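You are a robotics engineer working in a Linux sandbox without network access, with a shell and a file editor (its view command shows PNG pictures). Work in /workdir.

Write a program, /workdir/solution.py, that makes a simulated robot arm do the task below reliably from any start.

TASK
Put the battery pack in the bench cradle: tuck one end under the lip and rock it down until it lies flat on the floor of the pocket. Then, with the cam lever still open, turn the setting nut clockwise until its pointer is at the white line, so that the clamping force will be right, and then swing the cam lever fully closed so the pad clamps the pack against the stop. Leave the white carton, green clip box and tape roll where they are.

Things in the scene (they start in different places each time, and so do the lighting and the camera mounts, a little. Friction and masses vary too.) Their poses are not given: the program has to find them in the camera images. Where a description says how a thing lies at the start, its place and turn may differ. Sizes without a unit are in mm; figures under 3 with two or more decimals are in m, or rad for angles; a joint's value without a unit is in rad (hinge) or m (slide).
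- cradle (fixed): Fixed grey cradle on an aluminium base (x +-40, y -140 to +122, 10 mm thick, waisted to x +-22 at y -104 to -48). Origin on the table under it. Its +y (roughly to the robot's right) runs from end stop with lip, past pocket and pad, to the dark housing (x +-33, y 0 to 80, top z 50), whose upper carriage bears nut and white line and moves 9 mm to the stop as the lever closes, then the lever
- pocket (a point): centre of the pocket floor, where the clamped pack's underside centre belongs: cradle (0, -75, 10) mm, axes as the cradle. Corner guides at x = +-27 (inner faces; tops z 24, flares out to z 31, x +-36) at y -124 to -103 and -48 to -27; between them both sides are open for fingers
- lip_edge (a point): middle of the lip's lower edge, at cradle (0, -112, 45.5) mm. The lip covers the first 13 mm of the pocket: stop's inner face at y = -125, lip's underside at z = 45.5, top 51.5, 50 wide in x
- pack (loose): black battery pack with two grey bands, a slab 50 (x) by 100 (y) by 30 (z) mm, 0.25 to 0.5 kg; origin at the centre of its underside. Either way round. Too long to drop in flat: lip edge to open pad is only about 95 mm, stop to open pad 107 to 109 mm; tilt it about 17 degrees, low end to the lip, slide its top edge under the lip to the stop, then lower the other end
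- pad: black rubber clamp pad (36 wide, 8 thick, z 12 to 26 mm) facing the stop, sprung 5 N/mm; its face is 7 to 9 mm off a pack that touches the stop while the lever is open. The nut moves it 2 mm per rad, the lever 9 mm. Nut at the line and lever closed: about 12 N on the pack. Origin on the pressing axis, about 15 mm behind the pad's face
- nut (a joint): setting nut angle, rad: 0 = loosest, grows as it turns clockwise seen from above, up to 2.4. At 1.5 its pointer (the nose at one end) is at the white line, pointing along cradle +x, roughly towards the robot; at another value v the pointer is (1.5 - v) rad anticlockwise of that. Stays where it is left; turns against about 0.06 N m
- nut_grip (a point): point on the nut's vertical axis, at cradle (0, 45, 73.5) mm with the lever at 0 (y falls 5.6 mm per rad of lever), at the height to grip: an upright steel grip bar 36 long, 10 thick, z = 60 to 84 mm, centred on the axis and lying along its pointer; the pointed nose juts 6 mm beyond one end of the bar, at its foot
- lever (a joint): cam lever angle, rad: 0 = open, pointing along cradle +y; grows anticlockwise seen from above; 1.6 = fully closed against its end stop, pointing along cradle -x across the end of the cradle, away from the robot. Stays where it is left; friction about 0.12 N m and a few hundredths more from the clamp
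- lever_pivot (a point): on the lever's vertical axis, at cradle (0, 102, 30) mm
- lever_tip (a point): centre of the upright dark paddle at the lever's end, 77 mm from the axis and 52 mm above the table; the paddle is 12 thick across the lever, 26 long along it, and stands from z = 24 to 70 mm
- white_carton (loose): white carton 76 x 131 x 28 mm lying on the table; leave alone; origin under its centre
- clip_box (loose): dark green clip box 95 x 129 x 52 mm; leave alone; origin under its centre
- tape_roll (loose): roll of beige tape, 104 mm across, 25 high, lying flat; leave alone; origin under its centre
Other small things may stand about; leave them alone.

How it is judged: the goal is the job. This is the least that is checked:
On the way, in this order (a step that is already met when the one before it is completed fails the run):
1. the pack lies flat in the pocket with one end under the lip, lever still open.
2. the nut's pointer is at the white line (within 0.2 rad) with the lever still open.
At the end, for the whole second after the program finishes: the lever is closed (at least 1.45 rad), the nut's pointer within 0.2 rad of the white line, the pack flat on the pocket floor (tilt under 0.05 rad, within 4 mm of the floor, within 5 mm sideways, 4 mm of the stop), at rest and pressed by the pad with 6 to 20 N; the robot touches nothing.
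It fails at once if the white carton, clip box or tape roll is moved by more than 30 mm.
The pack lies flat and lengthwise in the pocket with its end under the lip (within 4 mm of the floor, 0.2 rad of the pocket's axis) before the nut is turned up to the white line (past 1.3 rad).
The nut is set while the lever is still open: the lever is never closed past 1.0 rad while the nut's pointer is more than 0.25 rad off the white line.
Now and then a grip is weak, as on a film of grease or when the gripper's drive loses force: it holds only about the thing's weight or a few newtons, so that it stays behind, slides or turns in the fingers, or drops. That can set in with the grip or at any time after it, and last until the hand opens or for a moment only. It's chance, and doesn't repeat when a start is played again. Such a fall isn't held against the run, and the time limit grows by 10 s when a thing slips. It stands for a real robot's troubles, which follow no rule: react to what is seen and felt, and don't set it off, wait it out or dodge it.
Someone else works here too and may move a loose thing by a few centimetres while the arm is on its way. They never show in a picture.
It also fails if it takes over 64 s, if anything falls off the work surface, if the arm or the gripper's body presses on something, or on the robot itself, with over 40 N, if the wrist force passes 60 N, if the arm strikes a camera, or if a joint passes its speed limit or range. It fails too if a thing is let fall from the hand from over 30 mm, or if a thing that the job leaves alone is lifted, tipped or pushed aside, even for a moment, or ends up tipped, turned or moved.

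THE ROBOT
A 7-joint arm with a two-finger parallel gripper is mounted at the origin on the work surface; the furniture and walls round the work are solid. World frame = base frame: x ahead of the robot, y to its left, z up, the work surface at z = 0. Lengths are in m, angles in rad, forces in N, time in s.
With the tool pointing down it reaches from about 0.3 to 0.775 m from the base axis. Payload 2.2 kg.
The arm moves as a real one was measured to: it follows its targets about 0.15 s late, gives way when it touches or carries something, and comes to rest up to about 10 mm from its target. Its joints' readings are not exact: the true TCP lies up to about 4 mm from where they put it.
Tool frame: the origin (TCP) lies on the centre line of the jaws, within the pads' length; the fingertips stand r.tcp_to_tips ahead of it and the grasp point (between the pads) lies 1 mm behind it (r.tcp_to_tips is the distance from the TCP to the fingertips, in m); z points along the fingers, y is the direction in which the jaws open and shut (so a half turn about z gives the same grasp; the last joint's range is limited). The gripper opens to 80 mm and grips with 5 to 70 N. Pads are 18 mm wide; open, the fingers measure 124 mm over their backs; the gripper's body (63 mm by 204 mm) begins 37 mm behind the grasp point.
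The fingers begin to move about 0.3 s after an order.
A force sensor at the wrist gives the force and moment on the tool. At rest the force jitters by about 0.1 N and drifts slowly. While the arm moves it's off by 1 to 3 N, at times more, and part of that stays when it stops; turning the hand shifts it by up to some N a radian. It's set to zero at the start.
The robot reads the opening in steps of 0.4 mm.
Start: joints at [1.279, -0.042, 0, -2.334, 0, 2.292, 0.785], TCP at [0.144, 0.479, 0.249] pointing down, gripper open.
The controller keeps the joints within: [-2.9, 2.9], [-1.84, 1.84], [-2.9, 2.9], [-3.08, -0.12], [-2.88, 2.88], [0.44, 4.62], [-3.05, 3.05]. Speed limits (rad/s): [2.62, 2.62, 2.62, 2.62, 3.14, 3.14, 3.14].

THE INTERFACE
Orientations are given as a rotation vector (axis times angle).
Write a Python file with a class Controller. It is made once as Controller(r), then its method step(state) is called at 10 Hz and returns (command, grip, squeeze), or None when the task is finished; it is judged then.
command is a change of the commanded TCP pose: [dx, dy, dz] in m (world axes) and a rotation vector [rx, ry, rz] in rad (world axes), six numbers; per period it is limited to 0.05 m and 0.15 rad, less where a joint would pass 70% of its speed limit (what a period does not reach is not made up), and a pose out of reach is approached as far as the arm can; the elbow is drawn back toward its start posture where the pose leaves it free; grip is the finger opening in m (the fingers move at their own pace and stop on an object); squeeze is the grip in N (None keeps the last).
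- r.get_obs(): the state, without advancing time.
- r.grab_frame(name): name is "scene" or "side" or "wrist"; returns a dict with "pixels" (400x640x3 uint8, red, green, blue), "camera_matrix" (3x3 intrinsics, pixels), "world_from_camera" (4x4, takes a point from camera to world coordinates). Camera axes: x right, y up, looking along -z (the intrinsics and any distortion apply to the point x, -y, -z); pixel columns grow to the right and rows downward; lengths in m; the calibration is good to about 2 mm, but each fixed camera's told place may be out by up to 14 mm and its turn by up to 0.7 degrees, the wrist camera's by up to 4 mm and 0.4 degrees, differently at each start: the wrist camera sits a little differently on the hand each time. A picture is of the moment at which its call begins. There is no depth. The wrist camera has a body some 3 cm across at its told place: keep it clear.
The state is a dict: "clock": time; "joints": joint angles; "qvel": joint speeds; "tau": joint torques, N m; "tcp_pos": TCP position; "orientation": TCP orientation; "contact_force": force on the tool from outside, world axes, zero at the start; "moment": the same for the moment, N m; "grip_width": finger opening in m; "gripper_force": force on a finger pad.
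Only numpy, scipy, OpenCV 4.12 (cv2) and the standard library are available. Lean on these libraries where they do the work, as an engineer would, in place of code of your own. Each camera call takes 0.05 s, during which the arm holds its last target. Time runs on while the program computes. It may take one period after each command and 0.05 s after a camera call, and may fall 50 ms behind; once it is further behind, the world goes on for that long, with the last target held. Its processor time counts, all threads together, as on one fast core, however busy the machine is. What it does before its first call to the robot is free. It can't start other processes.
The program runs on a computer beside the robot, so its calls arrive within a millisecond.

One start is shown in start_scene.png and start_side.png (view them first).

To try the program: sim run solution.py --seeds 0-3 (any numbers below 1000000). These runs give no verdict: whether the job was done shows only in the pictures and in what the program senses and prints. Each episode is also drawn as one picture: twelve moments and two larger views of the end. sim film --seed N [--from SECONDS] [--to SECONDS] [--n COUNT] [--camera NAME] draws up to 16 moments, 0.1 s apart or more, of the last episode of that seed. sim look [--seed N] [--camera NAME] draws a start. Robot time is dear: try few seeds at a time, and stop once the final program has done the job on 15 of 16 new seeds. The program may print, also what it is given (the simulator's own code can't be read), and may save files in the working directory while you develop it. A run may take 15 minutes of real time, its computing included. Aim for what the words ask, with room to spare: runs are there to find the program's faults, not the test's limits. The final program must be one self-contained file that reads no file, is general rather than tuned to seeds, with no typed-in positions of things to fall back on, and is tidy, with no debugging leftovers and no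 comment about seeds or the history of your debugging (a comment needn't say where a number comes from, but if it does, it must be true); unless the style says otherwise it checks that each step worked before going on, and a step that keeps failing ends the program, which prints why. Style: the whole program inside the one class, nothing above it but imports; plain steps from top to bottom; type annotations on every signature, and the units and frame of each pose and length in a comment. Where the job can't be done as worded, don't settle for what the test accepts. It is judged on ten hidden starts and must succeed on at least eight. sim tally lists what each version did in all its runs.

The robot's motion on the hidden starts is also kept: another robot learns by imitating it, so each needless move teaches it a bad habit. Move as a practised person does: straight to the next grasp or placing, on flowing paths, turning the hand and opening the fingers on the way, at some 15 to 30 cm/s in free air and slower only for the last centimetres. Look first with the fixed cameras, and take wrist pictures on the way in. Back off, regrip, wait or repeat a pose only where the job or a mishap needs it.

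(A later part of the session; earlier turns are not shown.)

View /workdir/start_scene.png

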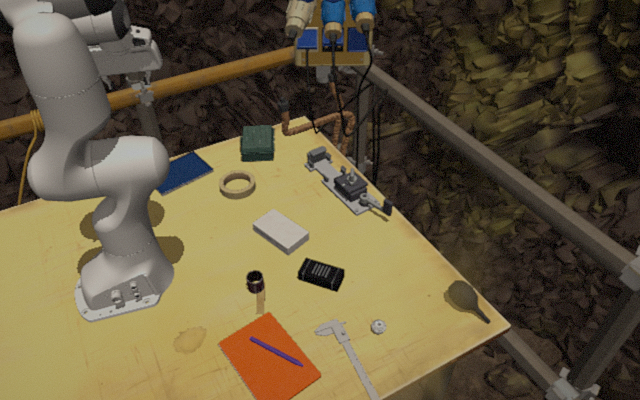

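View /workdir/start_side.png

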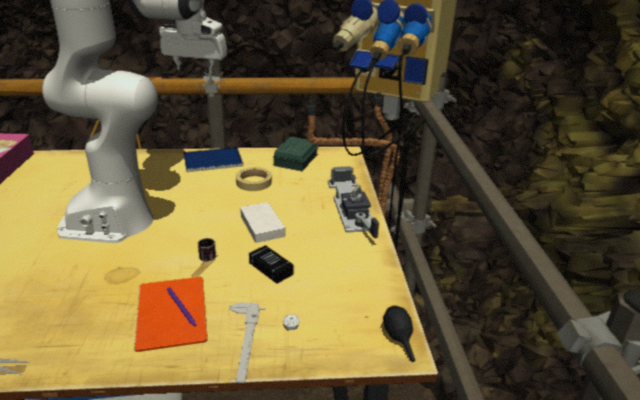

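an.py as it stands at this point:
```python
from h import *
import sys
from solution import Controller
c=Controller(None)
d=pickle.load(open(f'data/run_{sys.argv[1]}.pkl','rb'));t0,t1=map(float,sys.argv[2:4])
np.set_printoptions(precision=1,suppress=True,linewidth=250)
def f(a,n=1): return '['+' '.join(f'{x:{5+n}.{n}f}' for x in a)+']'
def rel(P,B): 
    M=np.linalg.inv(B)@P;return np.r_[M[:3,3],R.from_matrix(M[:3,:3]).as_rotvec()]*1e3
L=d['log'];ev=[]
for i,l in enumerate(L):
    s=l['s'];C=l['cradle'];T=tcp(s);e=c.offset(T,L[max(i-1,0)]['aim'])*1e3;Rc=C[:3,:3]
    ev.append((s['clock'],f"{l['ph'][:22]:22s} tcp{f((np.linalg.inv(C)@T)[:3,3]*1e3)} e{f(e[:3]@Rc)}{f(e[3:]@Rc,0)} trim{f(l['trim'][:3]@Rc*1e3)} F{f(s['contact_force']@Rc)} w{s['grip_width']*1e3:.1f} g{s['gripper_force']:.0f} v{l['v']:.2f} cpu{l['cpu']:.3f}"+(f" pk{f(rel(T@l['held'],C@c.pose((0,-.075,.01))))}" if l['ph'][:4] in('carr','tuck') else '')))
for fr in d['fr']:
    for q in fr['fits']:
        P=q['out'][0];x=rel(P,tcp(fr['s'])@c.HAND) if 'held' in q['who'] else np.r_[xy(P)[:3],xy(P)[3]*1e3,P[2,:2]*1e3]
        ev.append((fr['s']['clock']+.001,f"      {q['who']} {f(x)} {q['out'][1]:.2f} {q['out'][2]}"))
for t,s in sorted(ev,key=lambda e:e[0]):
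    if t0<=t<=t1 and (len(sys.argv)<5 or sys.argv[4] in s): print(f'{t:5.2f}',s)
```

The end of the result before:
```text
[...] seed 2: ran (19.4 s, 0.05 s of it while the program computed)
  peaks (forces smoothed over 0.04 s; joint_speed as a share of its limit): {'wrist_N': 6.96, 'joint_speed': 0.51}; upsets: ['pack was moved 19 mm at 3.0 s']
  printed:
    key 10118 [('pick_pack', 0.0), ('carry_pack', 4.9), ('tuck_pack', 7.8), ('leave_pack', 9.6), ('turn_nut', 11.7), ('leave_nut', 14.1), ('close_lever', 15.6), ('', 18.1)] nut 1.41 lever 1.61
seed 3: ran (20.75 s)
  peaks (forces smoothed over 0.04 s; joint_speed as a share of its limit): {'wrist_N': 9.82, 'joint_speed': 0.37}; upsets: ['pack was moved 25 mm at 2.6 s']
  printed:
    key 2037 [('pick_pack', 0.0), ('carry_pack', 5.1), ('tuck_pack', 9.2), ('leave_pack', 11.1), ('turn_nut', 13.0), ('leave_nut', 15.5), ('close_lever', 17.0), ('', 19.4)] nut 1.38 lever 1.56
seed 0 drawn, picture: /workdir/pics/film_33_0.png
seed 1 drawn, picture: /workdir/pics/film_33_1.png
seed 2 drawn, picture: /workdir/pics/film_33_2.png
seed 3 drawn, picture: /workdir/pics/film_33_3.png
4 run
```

```bash
cd /workdir; python3 an.py 16741 7.3 19 | cut -c1-250 | grep -v sight_cradle; python3 t7.py 2890 16741 10118 2037 | awk '{printf "%s %s %s %s %s| ",$1,$2,$6,$8,$10} NF==1{print ""}'
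```

View /workdir/pics/a.png

```text
 7.30 carry_pack/travel      tcp[  14.8  -45.5  115.6] e[  14.3    6.9   15.4][  -64     1    12] trim[   0.3    1.9    1.4] F[  -0.9    0.1   -3.7] w49.5 g60 v0.11 cpu0.069 pk[  14.7   34.2   84.6  272.3    2.5   10.2]
 7.30       sight_held [  -0.1   -0.9  -21.5   11.9    0.4    3.5] 0.80 61
 7.45 carry_pack/travel      tcp[   1.6  -54.1  104.0] e[   1.6   -1.2   19.6][  -21     2     3] trim[   0.2    2.0    1.1] F[  -2.4   -2.0   -1.7] w49.5 g60 v0.08 cpu0.050 pk[   1.7   26.8   73.1  324.3    2.6    3.0]
 7.45       sight_held [   0.1   -0.8  -21.8   12.1    0.4    3.9] 0.80 63
 7.60 carry_pack/travel      tcp[   0.5  -54.7   88.5] e[   0.3   -1.1   14.7][  -10     4     1] trim[   0.2    2.1    0.7] F[  -0.5   -1.4   -4.3] w49.5 g60 v0.06 cpu0.044 pk[   0.5   26.5   57.6  338.6    4.3    0.2]
 7.60       sight_held [   0.0   -0.9  -21.7   12.1    0.4    3.8] 0.72 55
 7.75 carry_pack/travel      tcp[   2.9  -49.4   75.7] e[   2.9    3.6   12.4][   -7     5     1] trim[  -0.1    1.7    0.4] F[   0.4    0.4   -2.9] w49.5 g60 v0.05 cpu0.047 pk[   2.6   31.5   45.3  342.9    5.6   -0.3]
 7.75       sight_held [  -0.2   -1.0  -21.2   12.7    0.4    3.1] 0.87 66
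 7.90 carry_pack/travel      tcp[   2.6  -47.6   67.1] e[   2.5    5.2   11.6][   -4     7     2] trim[  -0.4    1.0   -0.1] F[  -0.3   -0.8   -3.3] w49.5 g60 v0.04 cpu0.051 pk[   2.6   33.7   36.2  344.7    7.5    2.2]
 7.90       sight_held [   0.1   -0.8  -21.8   11.7    0.4    4.2] 0.96 76
 8.05 tuck_pack/wait_for/hol tcp[   2.4  -48.0   59.4] e[   2.6    5.2    8.4][   -3     6     5] trim[  -0.8    0.2   -0.9] F[  -0.0   -1.8   -4.2] w49.5 g60 v0.00 cpu0.003 pk[   2.4   33.4   28.5  346.7    6.5    3.8]
 8.15 tuck_pack/wait_for/hol tcp[   2.2  -48.7   55.5] e[   2.3    4.5    4.5][   -3     4     4] trim[  -1.2   -0.6   -1.5] F[  -0.7   -0.2   -3.6] w49.5 g60 v0.00 cpu0.003 pk[   2.2   32.7   24.6  347.5    5.1    3.3]
 8.25 tuck_pack/wait_for/hol tcp[   1.4  -50.2   53.3] e[   1.6    3.1    2.2][   -3     3     4] trim[  -1.5   -1.2   -1.9] F[  -0.1   -1.0   -4.0] w49.5 g60 v0.00 cpu0.003 pk[   1.5   31.3   22.4  347.4    3.6    3.7]
 8.35 tuck_pack/travel       tcp[   0.3  -51.6   53.1] e[   0.4    1.6    2.1][   -3     3     5] trim[  -1.5   -1.4   -2.1] F[  -0.5   -1.1   -3.4] w49.5 g60 v0.04 cpu0.005 pk[   0.3   29.8   22.2  346.8    4.1    4.1]
 8.45 tuck_pack/travel       tcp[  -0.3  -52.3   53.3] e[  -0.2    4.2    3.4][    8     3     4] trim[  -1.5   -1.5   -2.4] F[  -1.0   -0.8   -3.5] w49.5 g60 v0.04 cpu0.005 pk[  -0.3   29.1   22.4  346.7    3.2    3.3]
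 8.55 tuck_pack/travel       tcp[  -0.5  -53.8   52.6] e[  -0.3    5.8    3.7][   17     2     5] trim[  -1.5   -1.7   -2.7] F[  -0.5   -1.3   -3.2] w49.5 g60 v0.04 cpu0.005 pk[  -0.4   27.5   21.7  344.0    2.4    4.3]
 8.65 tuck_pack/travel       tcp[  -0.5  -56.5   50.7] e[  -0.3    6.0    2.6][   19     3     0] trim[  -1.4   -1.9   -2.9] F[  -0.4   -1.2   -3.4] w49.5 g60 v0.04 cpu0.004 pk[  -0.4   24.6   19.7  334.0    2.6   -0.4]
 8.75 tuck_pack/travel       tcp[  -0.2  -59.2   48.4] e[  -0.1    6.1    1.1][   18     3    -5] trim[  -1.4   -2.2   -2.9] F[  -0.9   -0.8   -3.6] w49.5 g60 v0.03 cpu0.004 pk[  -0.1   21.7   17.4  321.4    2.6   -5.5]
 8.85 tuck_pack/travel       tcp[  -0.3  -61.5   47.1] e[  -0.2    6.4    0.4][   16     4    -5] trim[  -1.4   -2.6   -2.8] F[  -0.6   -0.3   -3.6] w49.5 g60 v0.03 cpu0.004 pk[  -0.2   19.2   16.0  309.2    2.9   -6.0]
 8.95 tuck_pack/travel       tcp[  -0.6  -63.9   46.9] e[  -0.5    6.3    0.6][   15     4    -5] trim[  -1.3   -3.1   -2.8] F[  -0.3   -0.8   -3.8] w49.5 g60 v0.03 cpu0.005 pk[  -0.6   16.5   15.7  297.8    2.9   -5.8]
 9.05 tuck_pack/travel       tcp[  -1.0  -66.8   46.9] e[  -0.8    5.5    1.1][   14     3    -5] trim[  -1.2   -3.5   -2.9] F[  -1.2   -0.5   -3.9] w49.5 g60 v0.02 cpu0.004 pk[  -0.9   13.4   15.7  287.3    2.5   -5.0]
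 9.15 tuck_pack/wait_for/hol tcp[  -0.9  -69.7   46.8] e[  -0.8    3.4    1.2][    8     2    -3] trim[  -1.0   -3.8   -3.1] F[  -0.8   -1.0   -3.0] w49.5 g60 v0.00 cpu0.003 pk[  -0.8   10.2   15.5  277.7    1.9   -3.7]
 9.25 tuck_pack/travel       tcp[  -0.7  -71.8   46.6] e[  -0.6    1.3    1.0][    3     2    -1] trim[  -1.0   -3.9   -3.1] F[  -1.1   -1.1   -3.2] w49.5 g60 v0.07 cpu0.005 pk[  -0.7    8.1   15.3  272.7    1.8   -1.1]
 9.35 tuck_pack/travel       tcp[  -0.5  -72.5   46.3] e[  -0.3    0.7    2.5][   39     1    -0] trim[  -1.0   -3.9   -3.2] F[  -0.1   -0.8   -3.5] w49.5 g60 v0.07 cpu0.005 pk[  -0.4    7.3   15.0  271.7    1.2   -0.5]
 9.45 tuck_pack/travel       tcp[  -0.4  -72.5   45.1] e[  -0.2    0.7    3.2][   56     1    -4] trim[  -0.9   -3.9   -3.2] F[  -0.2   -2.1   -3.4] w49.5 g60 v0.07 cpu0.005 pk[  -0.3    6.9   13.7  251.0    0.8   -3.9]
 9.55 tuck_pack/travel       tcp[  -0.4  -70.2   43.3] e[  -0.3    3.1    3.3][   53     0    -6] trim[  -0.9   -4.2   -3.3] F[  -1.1   -1.5   -3.2] w49.5 g60 v0.07 cpu0.005 pk[  -0.2    8.3   11.8  211.0   -0.5   -6.1]
 9.65 tuck_pack/travel       tcp[  -0.3  -67.5   42.0] e[  -0.1    5.8    3.8][   52    -0    -7] trim[  -0.9   -4.6   -3.4] F[  -0.7    0.3   -3.6] w49.5 g60 v0.07 cpu0.007 pk[  -0.1   10.1   10.4  171.8   -0.7   -7.4]
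 9.75 tuck_pack/travel       tcp[   0.1  -67.0   40.7] e[   0.2    6.5    4.5][   49    -1    -7] trim[  -0.9   -5.2   -3.5] F[   0.5   -0.5    1.6] w49.5 g60 v0.06 cpu0.005 pk[   0.2    9.9    9.0  133.3   -0.9   -6.9]
 9.85 tuck_pack/travel       tcp[  -0.2  -66.5   41.2] e[  -0.1    7.2    6.9][   47    -0    -8] trim[  -0.8   -6.0   -3.4] F[   4.0   -1.1   10.0] w49.5 g60 v0.05 cpu0.005 pk[  -0.1    9.6    9.4  100.1   -0.5   -8.5]
 9.95 tuck_pack/travel       tcp[  -0.1  -66.6   41.4] e[  -0.0    7.1    8.9][   45     0    -8] trim[  -0.7   -6.8   -3.7] F[   2.9   -0.0    7.7] w49.5 g60 v0.04 cpu0.005 pk[  -0.0    8.8    9.5   70.8    0.2   -7.9]
10.05 tuck_pack/travel       tcp[  -0.1  -67.0   41.2] e[   0.1    6.9   10.2][   42     3    -6] trim[  -0.6   -7.9   -4.3] F[   1.5    0.2    9.2] w49.5 g60 v0.02 cpu0.005 pk[  -0.0    7.9    9.4   45.3    2.9   -6.2]
10.15 leave_pack/release_pac tcp[   0.0  -67.5   41.2] e[   0.2    6.4   10.4][   24     5    -4] trim[  -0.6   -8.9   -5.4] F[   0.7    1.8    6.4] w49.5 g60 v0.00 cpu0.003
10.25 leave_pack/release_pac tcp[   0.1  -68.0   41.2] e[   0.2    5.9   10.4][   15     7    -2] trim[  -0.5   -9.8   -6.7] F[   2.1    3.7    6.5] w49.5 g60 v0.00 cpu0.003
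10.35 leave_pack/release_pac tcp[   0.0  -68.2   41.1] e[   0.1    5.7   10.3][   15     7    -2] trim[  -0.3  -10.5   -8.2] F[   3.1    4.7    7.5] w49.5 g60 v0.00 cpu0.003
10.45 leave_pack/release_pac tcp[   0.1  -68.4   40.9] e[   0.2    5.5   10.1][   15     6    -2] trim[  -0.2  -11.2   -9.3] F[   3.0    4.7   10.9] w49.5 g60 v0.00 cpu0.003
10.55 leave_pack/travel      tcp[   1.7  -74.7   34.6] e[   1.8   -0.8    3.7][    5    -3     3] trim[  -0.3  -11.2   -9.6] F[  -0.8    1.0   -0.0] w55.9 g0 v0.07 cpu0.005
10.65 leave_pack/travel      tcp[   5.3  -82.5   23.9] e[   5.4   -8.6  -14.0][   -7   -19     9] trim[  -0.5  -10.9   -9.4] F[  -0.5   -1.2   -2.2] w65.0 g0 v0.14 cpu0.007
10.75 leave_pack/travel      tcp[   5.0  -83.2   22.9] e[   5.2   -9.3  -28.9][   -8   -20    10] trim[  -0.6  -10.8   -9.2] F[  -0.5   -1.1   -2.1] w67.7 g0 v0.17 cpu0.007
10.85 leave_pack/travel      tcp[   1.2  -81.4   33.0] e[   1.3   -7.5  -35.7][   -4   -10     9] trim[  -0.6  -10.6   -9.0] F[   0.2   -2.0   -0.4] w68.0 g0 v0.19 cpu0.005
10.95 leave_pack/travel      tcp[  -1.0  -79.9   51.5] e[  -0.8   -6.0  -36.2][   -2    -6     9] trim[  -0.6  -10.6   -8.8] F[  -1.9   -1.4    1.1] w68.0 g0 v0.22 cpu0.007
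11.05 leave_pack/travel      tcp[  -1.4  -79.2   74.1] e[  -1.3  -11.5  -32.6][   -2    -6    48] trim[  -0.6  -10.5   -8.7] F[   0.7   -1.0    1.6] w68.0 g0 v0.21 cpu0.054
11.05       sight_seated [ 543.2  -80.5    9.3 3307.0    4.4   12.9] 0.86 70
11.20 leave_pack/travel      tcp[   0.5  -73.5  106.2] e[   0.8  -25.2  -12.1][   -4    -5   129] trim[  -0.6  -10.4   -8.7] F[  -0.2   -1.9    2.4] w68.0 g0 v0.20 cpu0.065
11.35 leave_pack/travel      tcp[   2.1  -55.4  118.3] e[   2.4  -26.9   -3.6][   -1    -1   148] trim[  -0.7  -10.2   -8.7] F[  -1.7   -1.8    0.6] w68.0 g0 v0.20 cpu0.041
11.50 leave_pack/travel      tcp[   4.1  -33.9  120.3] e[   4.6  -25.2   -2.7][    1     0   150] trim[  -0.7  -10.1   -8.7] F[   0.4    0.4   -0.3] w68.0 g0 v0.20 cpu0.036
11.65 leave_pack/travel      tcp[   4.0  -14.6  117.9] e[   4.5  -25.7   -4.9][    0    -1   151] trim[  -0.8  -10.0   -8.6] F[   0.6    1.0    0.2] w62.0 g0 v0.19 cpu0.049
11.80 leave_pack/travel      tcp[   3.0    4.1  114.2] e[   3.3  -24.3   -6.3][    1    -1   145] trim[  -0.9   -9.9   -8.4] F[  -0.8   -0.6    0.1] w47.2 g0 v0.16 cpu0.037
11.95 leave_pack/travel      tcp[   2.6   22.5  112.8] e[   3.0  -21.1   -0.7][    2    -1   121] trim[  -1.0   -9.6   -8.2] F[  -0.5    1.1    1.4] w36.7 g0 v0.13 cpu0.057
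12.10 leave_pack/travel      tcp[   3.4   37.6  107.1] e[   3.6   -7.2   13.7][    1    -2    26] trim[  -1.3   -9.2   -7.8] F[  -1.4    0.5   -0.7] w35.9 g0 v0.07 cpu0.042
12.25 leave_pack/travel      tcp[   4.7   40.8   87.9] e[   4.6   -3.5    5.9][    2    -2   -30] trim[  -1.8   -8.8   -7.4] F[   0.8   -0.2   -0.0] w35.9 g0 v0.05 cpu0.040
12.40 turn_nut/close_fingers tcp[   3.0   37.9   70.2] e[   3.0   -6.6   -4.8][    3     1   -10] trim[  -0.7   -8.3   -1.4] F[  19.9   -7.9   36.8] w35.9 g20 v0.00 cpu0.003
12.50 turn_nut/close_fingers tcp[   2.2   38.3   71.4] e[   2.2   -6.2   -3.6][    2     3    -1] trim[  -1.1   -7.2   -0.4] F[   0.1    0.0    0.6] w35.9 g0 v0.00 cpu0.004
12.60 turn_nut/close_fingers tcp[   2.3   38.4   71.6] e[   2.3   -6.1   -3.4][    2     3     3] trim[  -1.5   -6.1    0.2] F[   0.3   -0.1    0.5] w35.9 g0 v0.00 cpu0.003
12.70 turn_nut/close_fingers tcp[   2.1   39.1   72.4] e[   2.1   -5.4   -2.6][    1     2     5] trim[  -1.8   -5.1    0.7] F[   0.8   -0.1    1.0] w35.9 g0 v0.00 cpu0.003
12.80 turn_nut/close_fingers tcp[   1.0   40.1   73.9] e[   1.0   -4.4   -1.1][    0     2     4] trim[  -2.0   -4.3    0.9] F[   0.1    0.2    0.3] w29.9 g0 v0.00 cpu0.003
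12.90 turn_nut/close_fingers tcp[   0.4   41.2   75.0] e[   0.4   -3.3   -0.0][   -1     1     2] trim[  -2.1   -3.7    0.9] F[  -0.5   -0.0    0.2] w20.4 g0 v0.00 cpu0.003
13.00 turn_nut/close_fingers tcp[  -1.1   43.1   75.4] e[  -1.1   -1.4    0.4][   -0     3     1] trim[  -2.6   -3.0    0.3] F[  -9.8    7.0   -8.7] w10.6 g6 v0.00 cpu0.003
13.10 turn_nut/travel        tcp[  -1.6   43.5   75.3] e[  -1.6   -1.0    0.3][   -3     1     2] trim[  -2.6   -3.0    0.3] F[  -1.0    0.6   -0.6] w9.8 g30 v0.07 cpu0.004
13.20 turn_nut/travel        tcp[  -1.6   43.5   75.2] e[  -1.6   -1.0    0.2][   -4     1    40] trim[  -2.6   -3.0    0.3] F[  -0.1    0.1    2.3] w9.8 g30 v0.14 cpu0.005
13.30 turn_nut/travel        tcp[  -1.6   43.6   75.2] e[  -1.6   -0.9    0.2][   -3     1    90] trim[  -2.6   -3.0    0.3] F[   0.0   -0.9    3.3] w9.8 g30 v0.21 cpu0.004
13.40 turn_nut/travel        tcp[  -1.6   43.5   75.2] e[  -1.6   -1.0    0.2][   -3     2   145] trim[  -2.6   -3.0    0.3] F[   0.9    0.4    3.1] w9.8 g30 v0.23 cpu0.004
13.50 turn_nut/travel        tcp[  -1.7   43.5   75.2] e[  -1.7   -1.0    0.2][   -3     1   176] trim[  -2.6   -3.0    0.3] F[   0.7    1.0    1.7] w9.8 g30 v0.23 cpu0.005
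13.60 turn_nut/travel        tcp[  -1.6   43.5   75.3] e[  -1.6   -1.0    0.3][    0    -0   189] trim[  -2.6   -3.0    0.2] F[  -2.5    4.1   -3.7] w9.8 g30 v0.23 cpu0.004
13.70 turn_nut/travel        tcp[  -1.7   43.4   75.3] e[  -1.7   -1.1    0.3][    3     0   194] trim[  -2.6   -3.0    0.2] F[  -2.9    4.1   -4.7] w9.8 g30 v0.21 cpu0.004
13.80 turn_nut/travel        tcp[  -1.7   43.5   75.3] e[  -1.7   -1.0    0.3][    4     0   186] trim[  -2.6   -3.0    0.2] F[  -2.8    4.5   -2.8] w9.8 g30 v0.12 cpu0.006
13.90 turn_nut/travel        tcp[  -1.8   43.6   75.3] e[  -1.8   -0.9    0.3][    5     0   137] trim[  -2.6   -3.0    0.2] F[  -2.0    2.8   -1.8] w9.8 g30 v0.06 cpu0.004
14.00 turn_nut/travel        tcp[  -1.8   43.7   75.4] e[  -1.8   -0.8    0.4][    6     1    83] trim[  -2.6   -3.0    0.2] F[  -1.2    2.3   -2.1] w9.8 g30 v0.02 cpu0.004
14.10 turn_nut/travel        tcp[  -1.8   43.7   75.4] e[  -1.8   -0.8    0.4][    5     2    39] trim[  -2.6   -3.0    0.2] F[  -1.5    1.1   -2.8] w9.8 g30 v0.02 cpu0.005
14.20 turn_nut/hold          tcp[  -1.8   43.7   75.4] e[  -1.8   -0.8    0.4][    5     2    12] trim[  -2.6   -3.0    0.2] F[  -1.9    1.7   -2.7] w9.8 g30 v0.00 cpu0.004
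14.30 turn_nut/hold          tcp[  -1.7   43.8   75.4] e[  -1.7   -0.7    0.4][    4     3    -3] trim[  -2.6   -3.0    0.2] F[  -2.1    0.5   -3.2] w9.8 g30 v0.00 cpu0.004
14.40 turn_nut/wait_for/hold tcp[  -1.8   43.8   75.4] e[  -1.8   -0.7    0.4][    4     3    -5] trim[  -2.6   -3.0    0.2] F[  -1.8    0.6   -3.2] w9.8 g30 v0.00 cpu0.004
14.50 turn_nut/wait_for/hold tcp[  -1.8   43.8   75.4] e[  -1.8   -0.7    0.4][    4     3    -5] trim[  -2.6   -3.0    0.2] F[  -1.4    0.9   -3.3] w9.8 g30 v0.00 cpu0.004
14.60 leave_nut/travel       tcp[  -1.1   44.0   75.1] e[  -1.1   -0.5    0.1][    3     2    -5] trim[  -2.5   -2.9    0.2] F[   1.3   -0.3   -0.2] w16.3 g0 v0.07 cpu0.006
14.70 leave_nut/travel       tcp[  -0.6   44.3   74.7] e[  -0.6   -0.2   -7.3][    3     1    -3] trim[  -2.5   -2.9    0.2] F[   1.1   -0.2   -0.1] w25.7 g0 v0.14 cpu0.006
14.80 leave_nut/travel       tcp[  -0.1   44.4   76.8] e[  -0.1   -0.1  -19.2][    1    -2    -1] trim[  -2.5   -2.9    0.3] F[   1.4   -0.1   -1.5] w34.0 g0 v0.16 cpu0.007
14.90 leave_nut/travel       tcp[  -0.7   44.5   87.2] e[  -0.8   -0.2  -24.8][   -0    -3    -2] trim[  -2.5   -2.9    0.3] F[   1.6    1.1   -1.1] w35.9 g0 v0.16 cpu0.006
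15.00 leave_nut/travel       tcp[  -2.1   44.2  105.5] e[  -4.1  -11.5  -16.9][    1    -3    -9] trim[  -2.4   -2.9    0.3] F[   0.4    0.0    1.5] w35.9 g0 v0.17 cpu0.046
15.15 leave_nut/travel       tcp[   0.9   54.5  129.7] e[  -5.5  -26.0    3.0][    2     0   -17] trim[  -2.4   -2.9    0.2] F[   1.6   -0.4    1.3] w35.9 g0 v0.20 cpu0.044
15.30 leave_nut/travel       tcp[   9.5   81.1  135.7] e[  -1.9  -28.5    9.1][    3     2   -24] trim[  -2.4   -2.9    0.1] F[   2.3   -1.4   -0.4] w35.9 g0 v0.23 cpu0.006
15.40 leave_nut/travel       tcp[  15.1  101.7  134.1] e[  -0.2  -29.9   10.0][    3     0   -29] trim[  -2.5   -2.9    0.1] F[   0.6   -0.3    1.5] w35.9 g0 v0.25 cpu0.007
15.50 leave_nut/travel       tcp[  19.8  126.5  129.2] e[   0.6  -27.6   13.5][    4    -2   -32] trim[  -2.5   -2.9    0.0] F[   1.1   -0.3    0.2] w35.9 g0 v0.25 cpu0.006
15.60 leave_nut/travel       tcp[  23.9  151.0  121.1] e[   1.7  -20.5   22.5][    5    -2   -29] trim[  -2.6   -3.0   -0.0] F[   2.4    1.0    0.9] w35.9 g0 v0.21 cpu0.007
15.70 leave_nut/travel       tcp[  27.2  170.4  106.7] e[   3.6   -8.7   27.1][    4    -3   -21] trim[  -2.8   -3.2   -0.1] F[   2.6    2.6   -0.5] w29.9 g0 v0.13 cpu0.006
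15.80 leave_nut/travel       tcp[  28.8  181.3   85.5] e[   4.9    0.2   18.5][    2    -1   -13] trim[  -3.3   -3.6    0.1] F[   1.5    1.3   -1.7] w20.4 g0 v0.06 cpu0.007
15.90 leave_nut/travel       tcp[  28.4  183.1   64.9] e[   4.4    1.7    4.2][    0    -2    -9] trim[  -4.1   -4.1    1.2] F[   1.7    0.7   -2.7] w10.2 g0 v0.02 cpu0.006
16.00 leave_nut/travel       tcp[  25.7  181.2   53.8] e[   1.7   -0.2   -4.9][   -0    -1    -5] trim[  -4.3   -4.0    2.8] F[   1.1    0.8   -1.4] w1.9 g0 v0.02 cpu0.005
16.10 close_lever/travel     tcp[  22.7  180.1   53.0] e[  -1.3   -1.4   -5.0][   -1     2    -1] trim[  -4.2   -3.9    3.3] F[   2.1   -0.1   -0.6] w0.4 g0 v0.07 cpu0.006
16.20 close_lever/travel     tcp[  20.1  181.4   56.3] e[   2.9    0.5   -1.7][    2     7    -7] trim[  -4.1   -3.9    3.3] F[   2.6   -0.4   -0.1] w0.4 g0 v0.14 cpu0.007
16.30 close_lever/travel     tcp[  16.3  180.9   60.2] e[  10.2    0.7    2.2][   -3     6   -48] trim[  -4.1   -3.9    3.3] F[   2.1   -0.4   -0.1] w0.4 g0 v0.21 cpu0.006
16.40 close_lever/travel     tcp[   7.9  177.8   63.8] e[  11.9   -1.9    5.8][   -5     2  -119] trim[  -4.1   -3.9    3.2] F[   2.8    0.6    0.0] w0.4 g1 v0.25 cpu0.007
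16.50 close_lever/travel     tcp[  -1.3  176.7   64.4] e[  12.4   -1.9    6.4][   -2    -2  -168] trim[  -4.0   -3.9    3.2] F[   3.5    1.5    1.1] w0.4 g1 v0.25 cpu0.006
16.60 close_lever/travel     tcp[  -9.9  176.1   64.1] e[  13.1   -0.2    6.1][   -3    -5  -184] trim[  -4.0   -3.8    3.1] F[   3.6    0.4    1.6] w0.4 g1 v0.25 cpu0.006
16.70 close_lever/travel     tcp[ -18.6  174.5   64.1] e[  13.5    1.6    6.1][   -6    -6  -190] trim[  -4.0   -3.8    3.0] F[   2.7    0.4    1.7] w0.4 g1 v0.25 cpu0.006
16.80 close_lever/travel     tcp[ -27.5  171.7   64.1] e[  13.2    3.4    6.1][   -7    -5  -193] trim[  -4.1   -3.8    3.0] F[   2.6    0.8    1.8] w0.4 g1 v0.25 cpu0.010
16.90 close_lever/travel     tcp[ -36.2  167.7   64.0] e[  12.4    5.0    6.0][   -7    -6  -193] trim[  -4.1   -3.8    2.9] F[   1.8    2.1    1.8] w0.4 g1 v0.25 cpu0.007
17.00 close_lever/travel     tcp[ -44.5  162.7   64.0] e[  11.4    6.5    6.0][   -7    -5  -194] trim[  -4.1   -3.7    2.9] F[   2.6    1.1    3.3] w0.4 g1 v0.25 cpu0.008
17.10 close_lever/travel     tcp[ -52.3  156.7   63.6] e[   9.9    7.9    5.6][   -5    -3  -194] trim[  -4.1   -3.7    2.8] F[   2.7    0.7    2.1] w0.4 g1 v0.25 cpu0.007
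17.20 close_lever/travel     tcp[ -59.1  150.1   62.9] e[   8.4    9.5    4.9][   -3    -1  -194] trim[  -4.1   -3.7    2.8] F[   2.4    0.8    1.0] w0.4 g1 v0.25 cpu0.009
17.30 close_lever/travel     tcp[ -64.9  142.8   62.3] e[   6.6   12.0    4.3][   -2    -0  -193] trim[  -4.1   -3.7    2.7] F[   1.1    2.4    1.9] w0.4 g1 v0.20 cpu0.008
17.40 close_lever/travel     tcp[ -69.7  134.5   61.9] e[   4.5   12.4    3.9][   -3    -0  -170] trim[  -4.1   -3.7    2.6] F[   1.5    3.2    1.7] w0.4 g1 v0.13 cpu0.009
17.50 close_lever/travel     tcp[ -73.5  126.0   61.1] e[   2.2    9.9    3.1][   -4    -2  -126] trim[  -4.1   -3.7    2.4] F[   1.1    1.4    2.3] w0.4 g1 v0.09 cpu0.009
17.60 close_lever/travel     tcp[ -75.9  119.5   60.4] e[   0.8    7.4    2.4][   -6    -4   -88] trim[  -4.0   -3.8    2.1] F[   2.5    1.6    2.6] w0.4 g2 v0.03 cpu0.008
17.70 close_lever/travel     tcp[ -76.8  115.5   60.5] e[   0.3    5.0    2.5][   -7    -5   -46] trim[  -3.9   -4.1    1.7] F[   0.2    1.2    0.5] w0.4 g1 v0.02 cpu0.007
17.80 close_lever/hold       tcp[ -77.2  114.3   60.5] e[   0.1    4.5    2.5][   -6    -5   -20] trim[  -3.8   -4.7    1.2] F[   0.8    3.9    0.9] w0.4 g2 v0.00 cpu0.004
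17.90 close_lever/hold       tcp[ -77.4  114.0   60.4] e[  -0.2    4.3    2.4][   -5    -5    -2] trim[  -3.8   -5.3    0.8] F[   1.3    5.2    1.6] w0.4 g3 v0.00 cpu0.004
18.00 close_lever/travel     tcp[ -77.5  114.1   60.3] e[  -0.2    4.4    2.3][   -4    -4     2] trim[  -3.7   -5.6    0.7] F[   1.3    4.5    2.6] w0.4 g3 v0.07 cpu0.007
18.10 close_lever/travel     tcp[ -77.4  114.2   60.3] e[   0.0   -1.7   -0.4][   -3    -4     2] trim[  -3.7   -5.7    0.6] F[   0.6    3.6    2.4] w0.4 g2 v0.14 cpu0.006
18.20 close_lever/travel     tcp[ -77.6  114.8   60.8] e[   0.0   -6.9  -12.6][   -3    -3     2] trim[  -3.7   -5.7    0.6] F[  -0.7   -0.8   -0.5] w0.4 g0 v0.16 cpu0.006
18.30 close_lever/travel     tcp[ -79.3  118.3   66.2] e[  -1.6   -5.8  -23.0][   -5    -0     2] trim[  -3.7   -5.7    0.7] F[  -1.2   -1.8   -1.8] w0.4 g0 v0.12 cpu0.006
18.40 close_lever/travel     tcp[ -80.4  124.1   81.2] e[  -2.7   -0.6  -20.5][   -7    -2    -0] trim[  -3.3   -5.8    0.9] F[  -2.3    1.4   -0.8] w0.4 g0 v0.02 cpu0.007
18.50 close_lever/travel     tcp[ -80.0  125.8   99.5] e[  -2.3    1.1   -4.6][  -10    -4    -0] trim[  -3.1   -5.9    0.7] F[   0.0   -0.4    2.2] w0.4 g0 v0.07 cpu0.007
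18.60                        tcp[ -79.3  123.9  111.1] e[  -1.6   -0.9    3.1][  -10    -5     1] trim[  -3.1   -5.9    0.7] F[   0.1   -0.6    1.7] w0.4 g0 v0.00 cpu0.051
18.60       sight_lever [ 574.0 -251.2   -0.6 4876.0    0.0    0.0] 0.58 64
2890    | 
2.45 pick_pac 0.12 0.32 0.11| 2.60 pick_pac 0.33 0.22 -0.31| 2.75 pick_pac 0.30 0.18 -0.03| 2.90 pick_pac 0.15 0.15 0.07| 11.75 leave_pa 0.09 0.29 0.11| 11.90 leave_pa 0.06 0.25 0.22| 12.05 leave_pa 0.48 0.25 0.24| 12.20 leave_pa 0.21 0.26 0.14| 15.25 leave_nu 1.56 0.21 0.14| 15.40 leave_nu 1.38 0.20 0.10| 16741    | 
3.10 pick_pac 0.66 0.43 0.03| 3.25 pick_pac 0.66 0.46 0.09| 3.40 pick_pac 0.69 0.41 0.06| 6.55 carry_pa 0.69 0.45 0.05| 6.70 carry_pa 0.66 0.36 0.04| 12.10 leave_pa 0.57 0.27 -0.19| 15.00 leave_nu 1.41 0.38 0.06| 15.15 leave_nu 1.44 0.42 0.01| 10118    | 
2.55 pick_pac 0.42 0.32 -0.09| 2.70 pick_pac 0.42 0.38 -0.04| 2.85 pick_pac 0.42 0.41 -0.03| 3.00 pick_pac 0.42 0.38 -0.04| 6.10 carry_pa 0.42 0.41 0.03| 6.25 carry_pa 0.42 0.38 -0.09| 6.40 carry_pa 0.39 0.14 -0.30| 10.90 leave_pa 0.42 0.25 0.05| 11.05 leave_pa 0.36 0.16 -0.09| 11.20 leave_pa 0.42 0.27 0.09| 11.35 leave_pa 0.33 0.42 -0.06| 14.45 leave_nu 1.38 0.11 0.04| 14.60 leave_nu 1.41 0.26 -0.10| 2037    | 
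7.35 carry_pa 0.21 0.50 -0.14| 7.50 carry_pa 0.21 0.47 -0.10| 7.65 carry_pa 0.18 0.06 0.01| 7.80 carry_pa 0.24 0.18 -0.00| 7.95 carry_pa 0.21 0.05 -0.24| 12.40 leave_pa 0.06 0.03 -0.12| 12.55 leave_pa 0.06 0.31 0.15| 12.70 leave_pa 0.12 0.32 -0.06| 12.85 leave_pa 0.18 0.32 -0.10| 15.90 leave_nu 1.38 0.30 0.25| 16.05 leave_nu 1.38 0.33 0.14|
```

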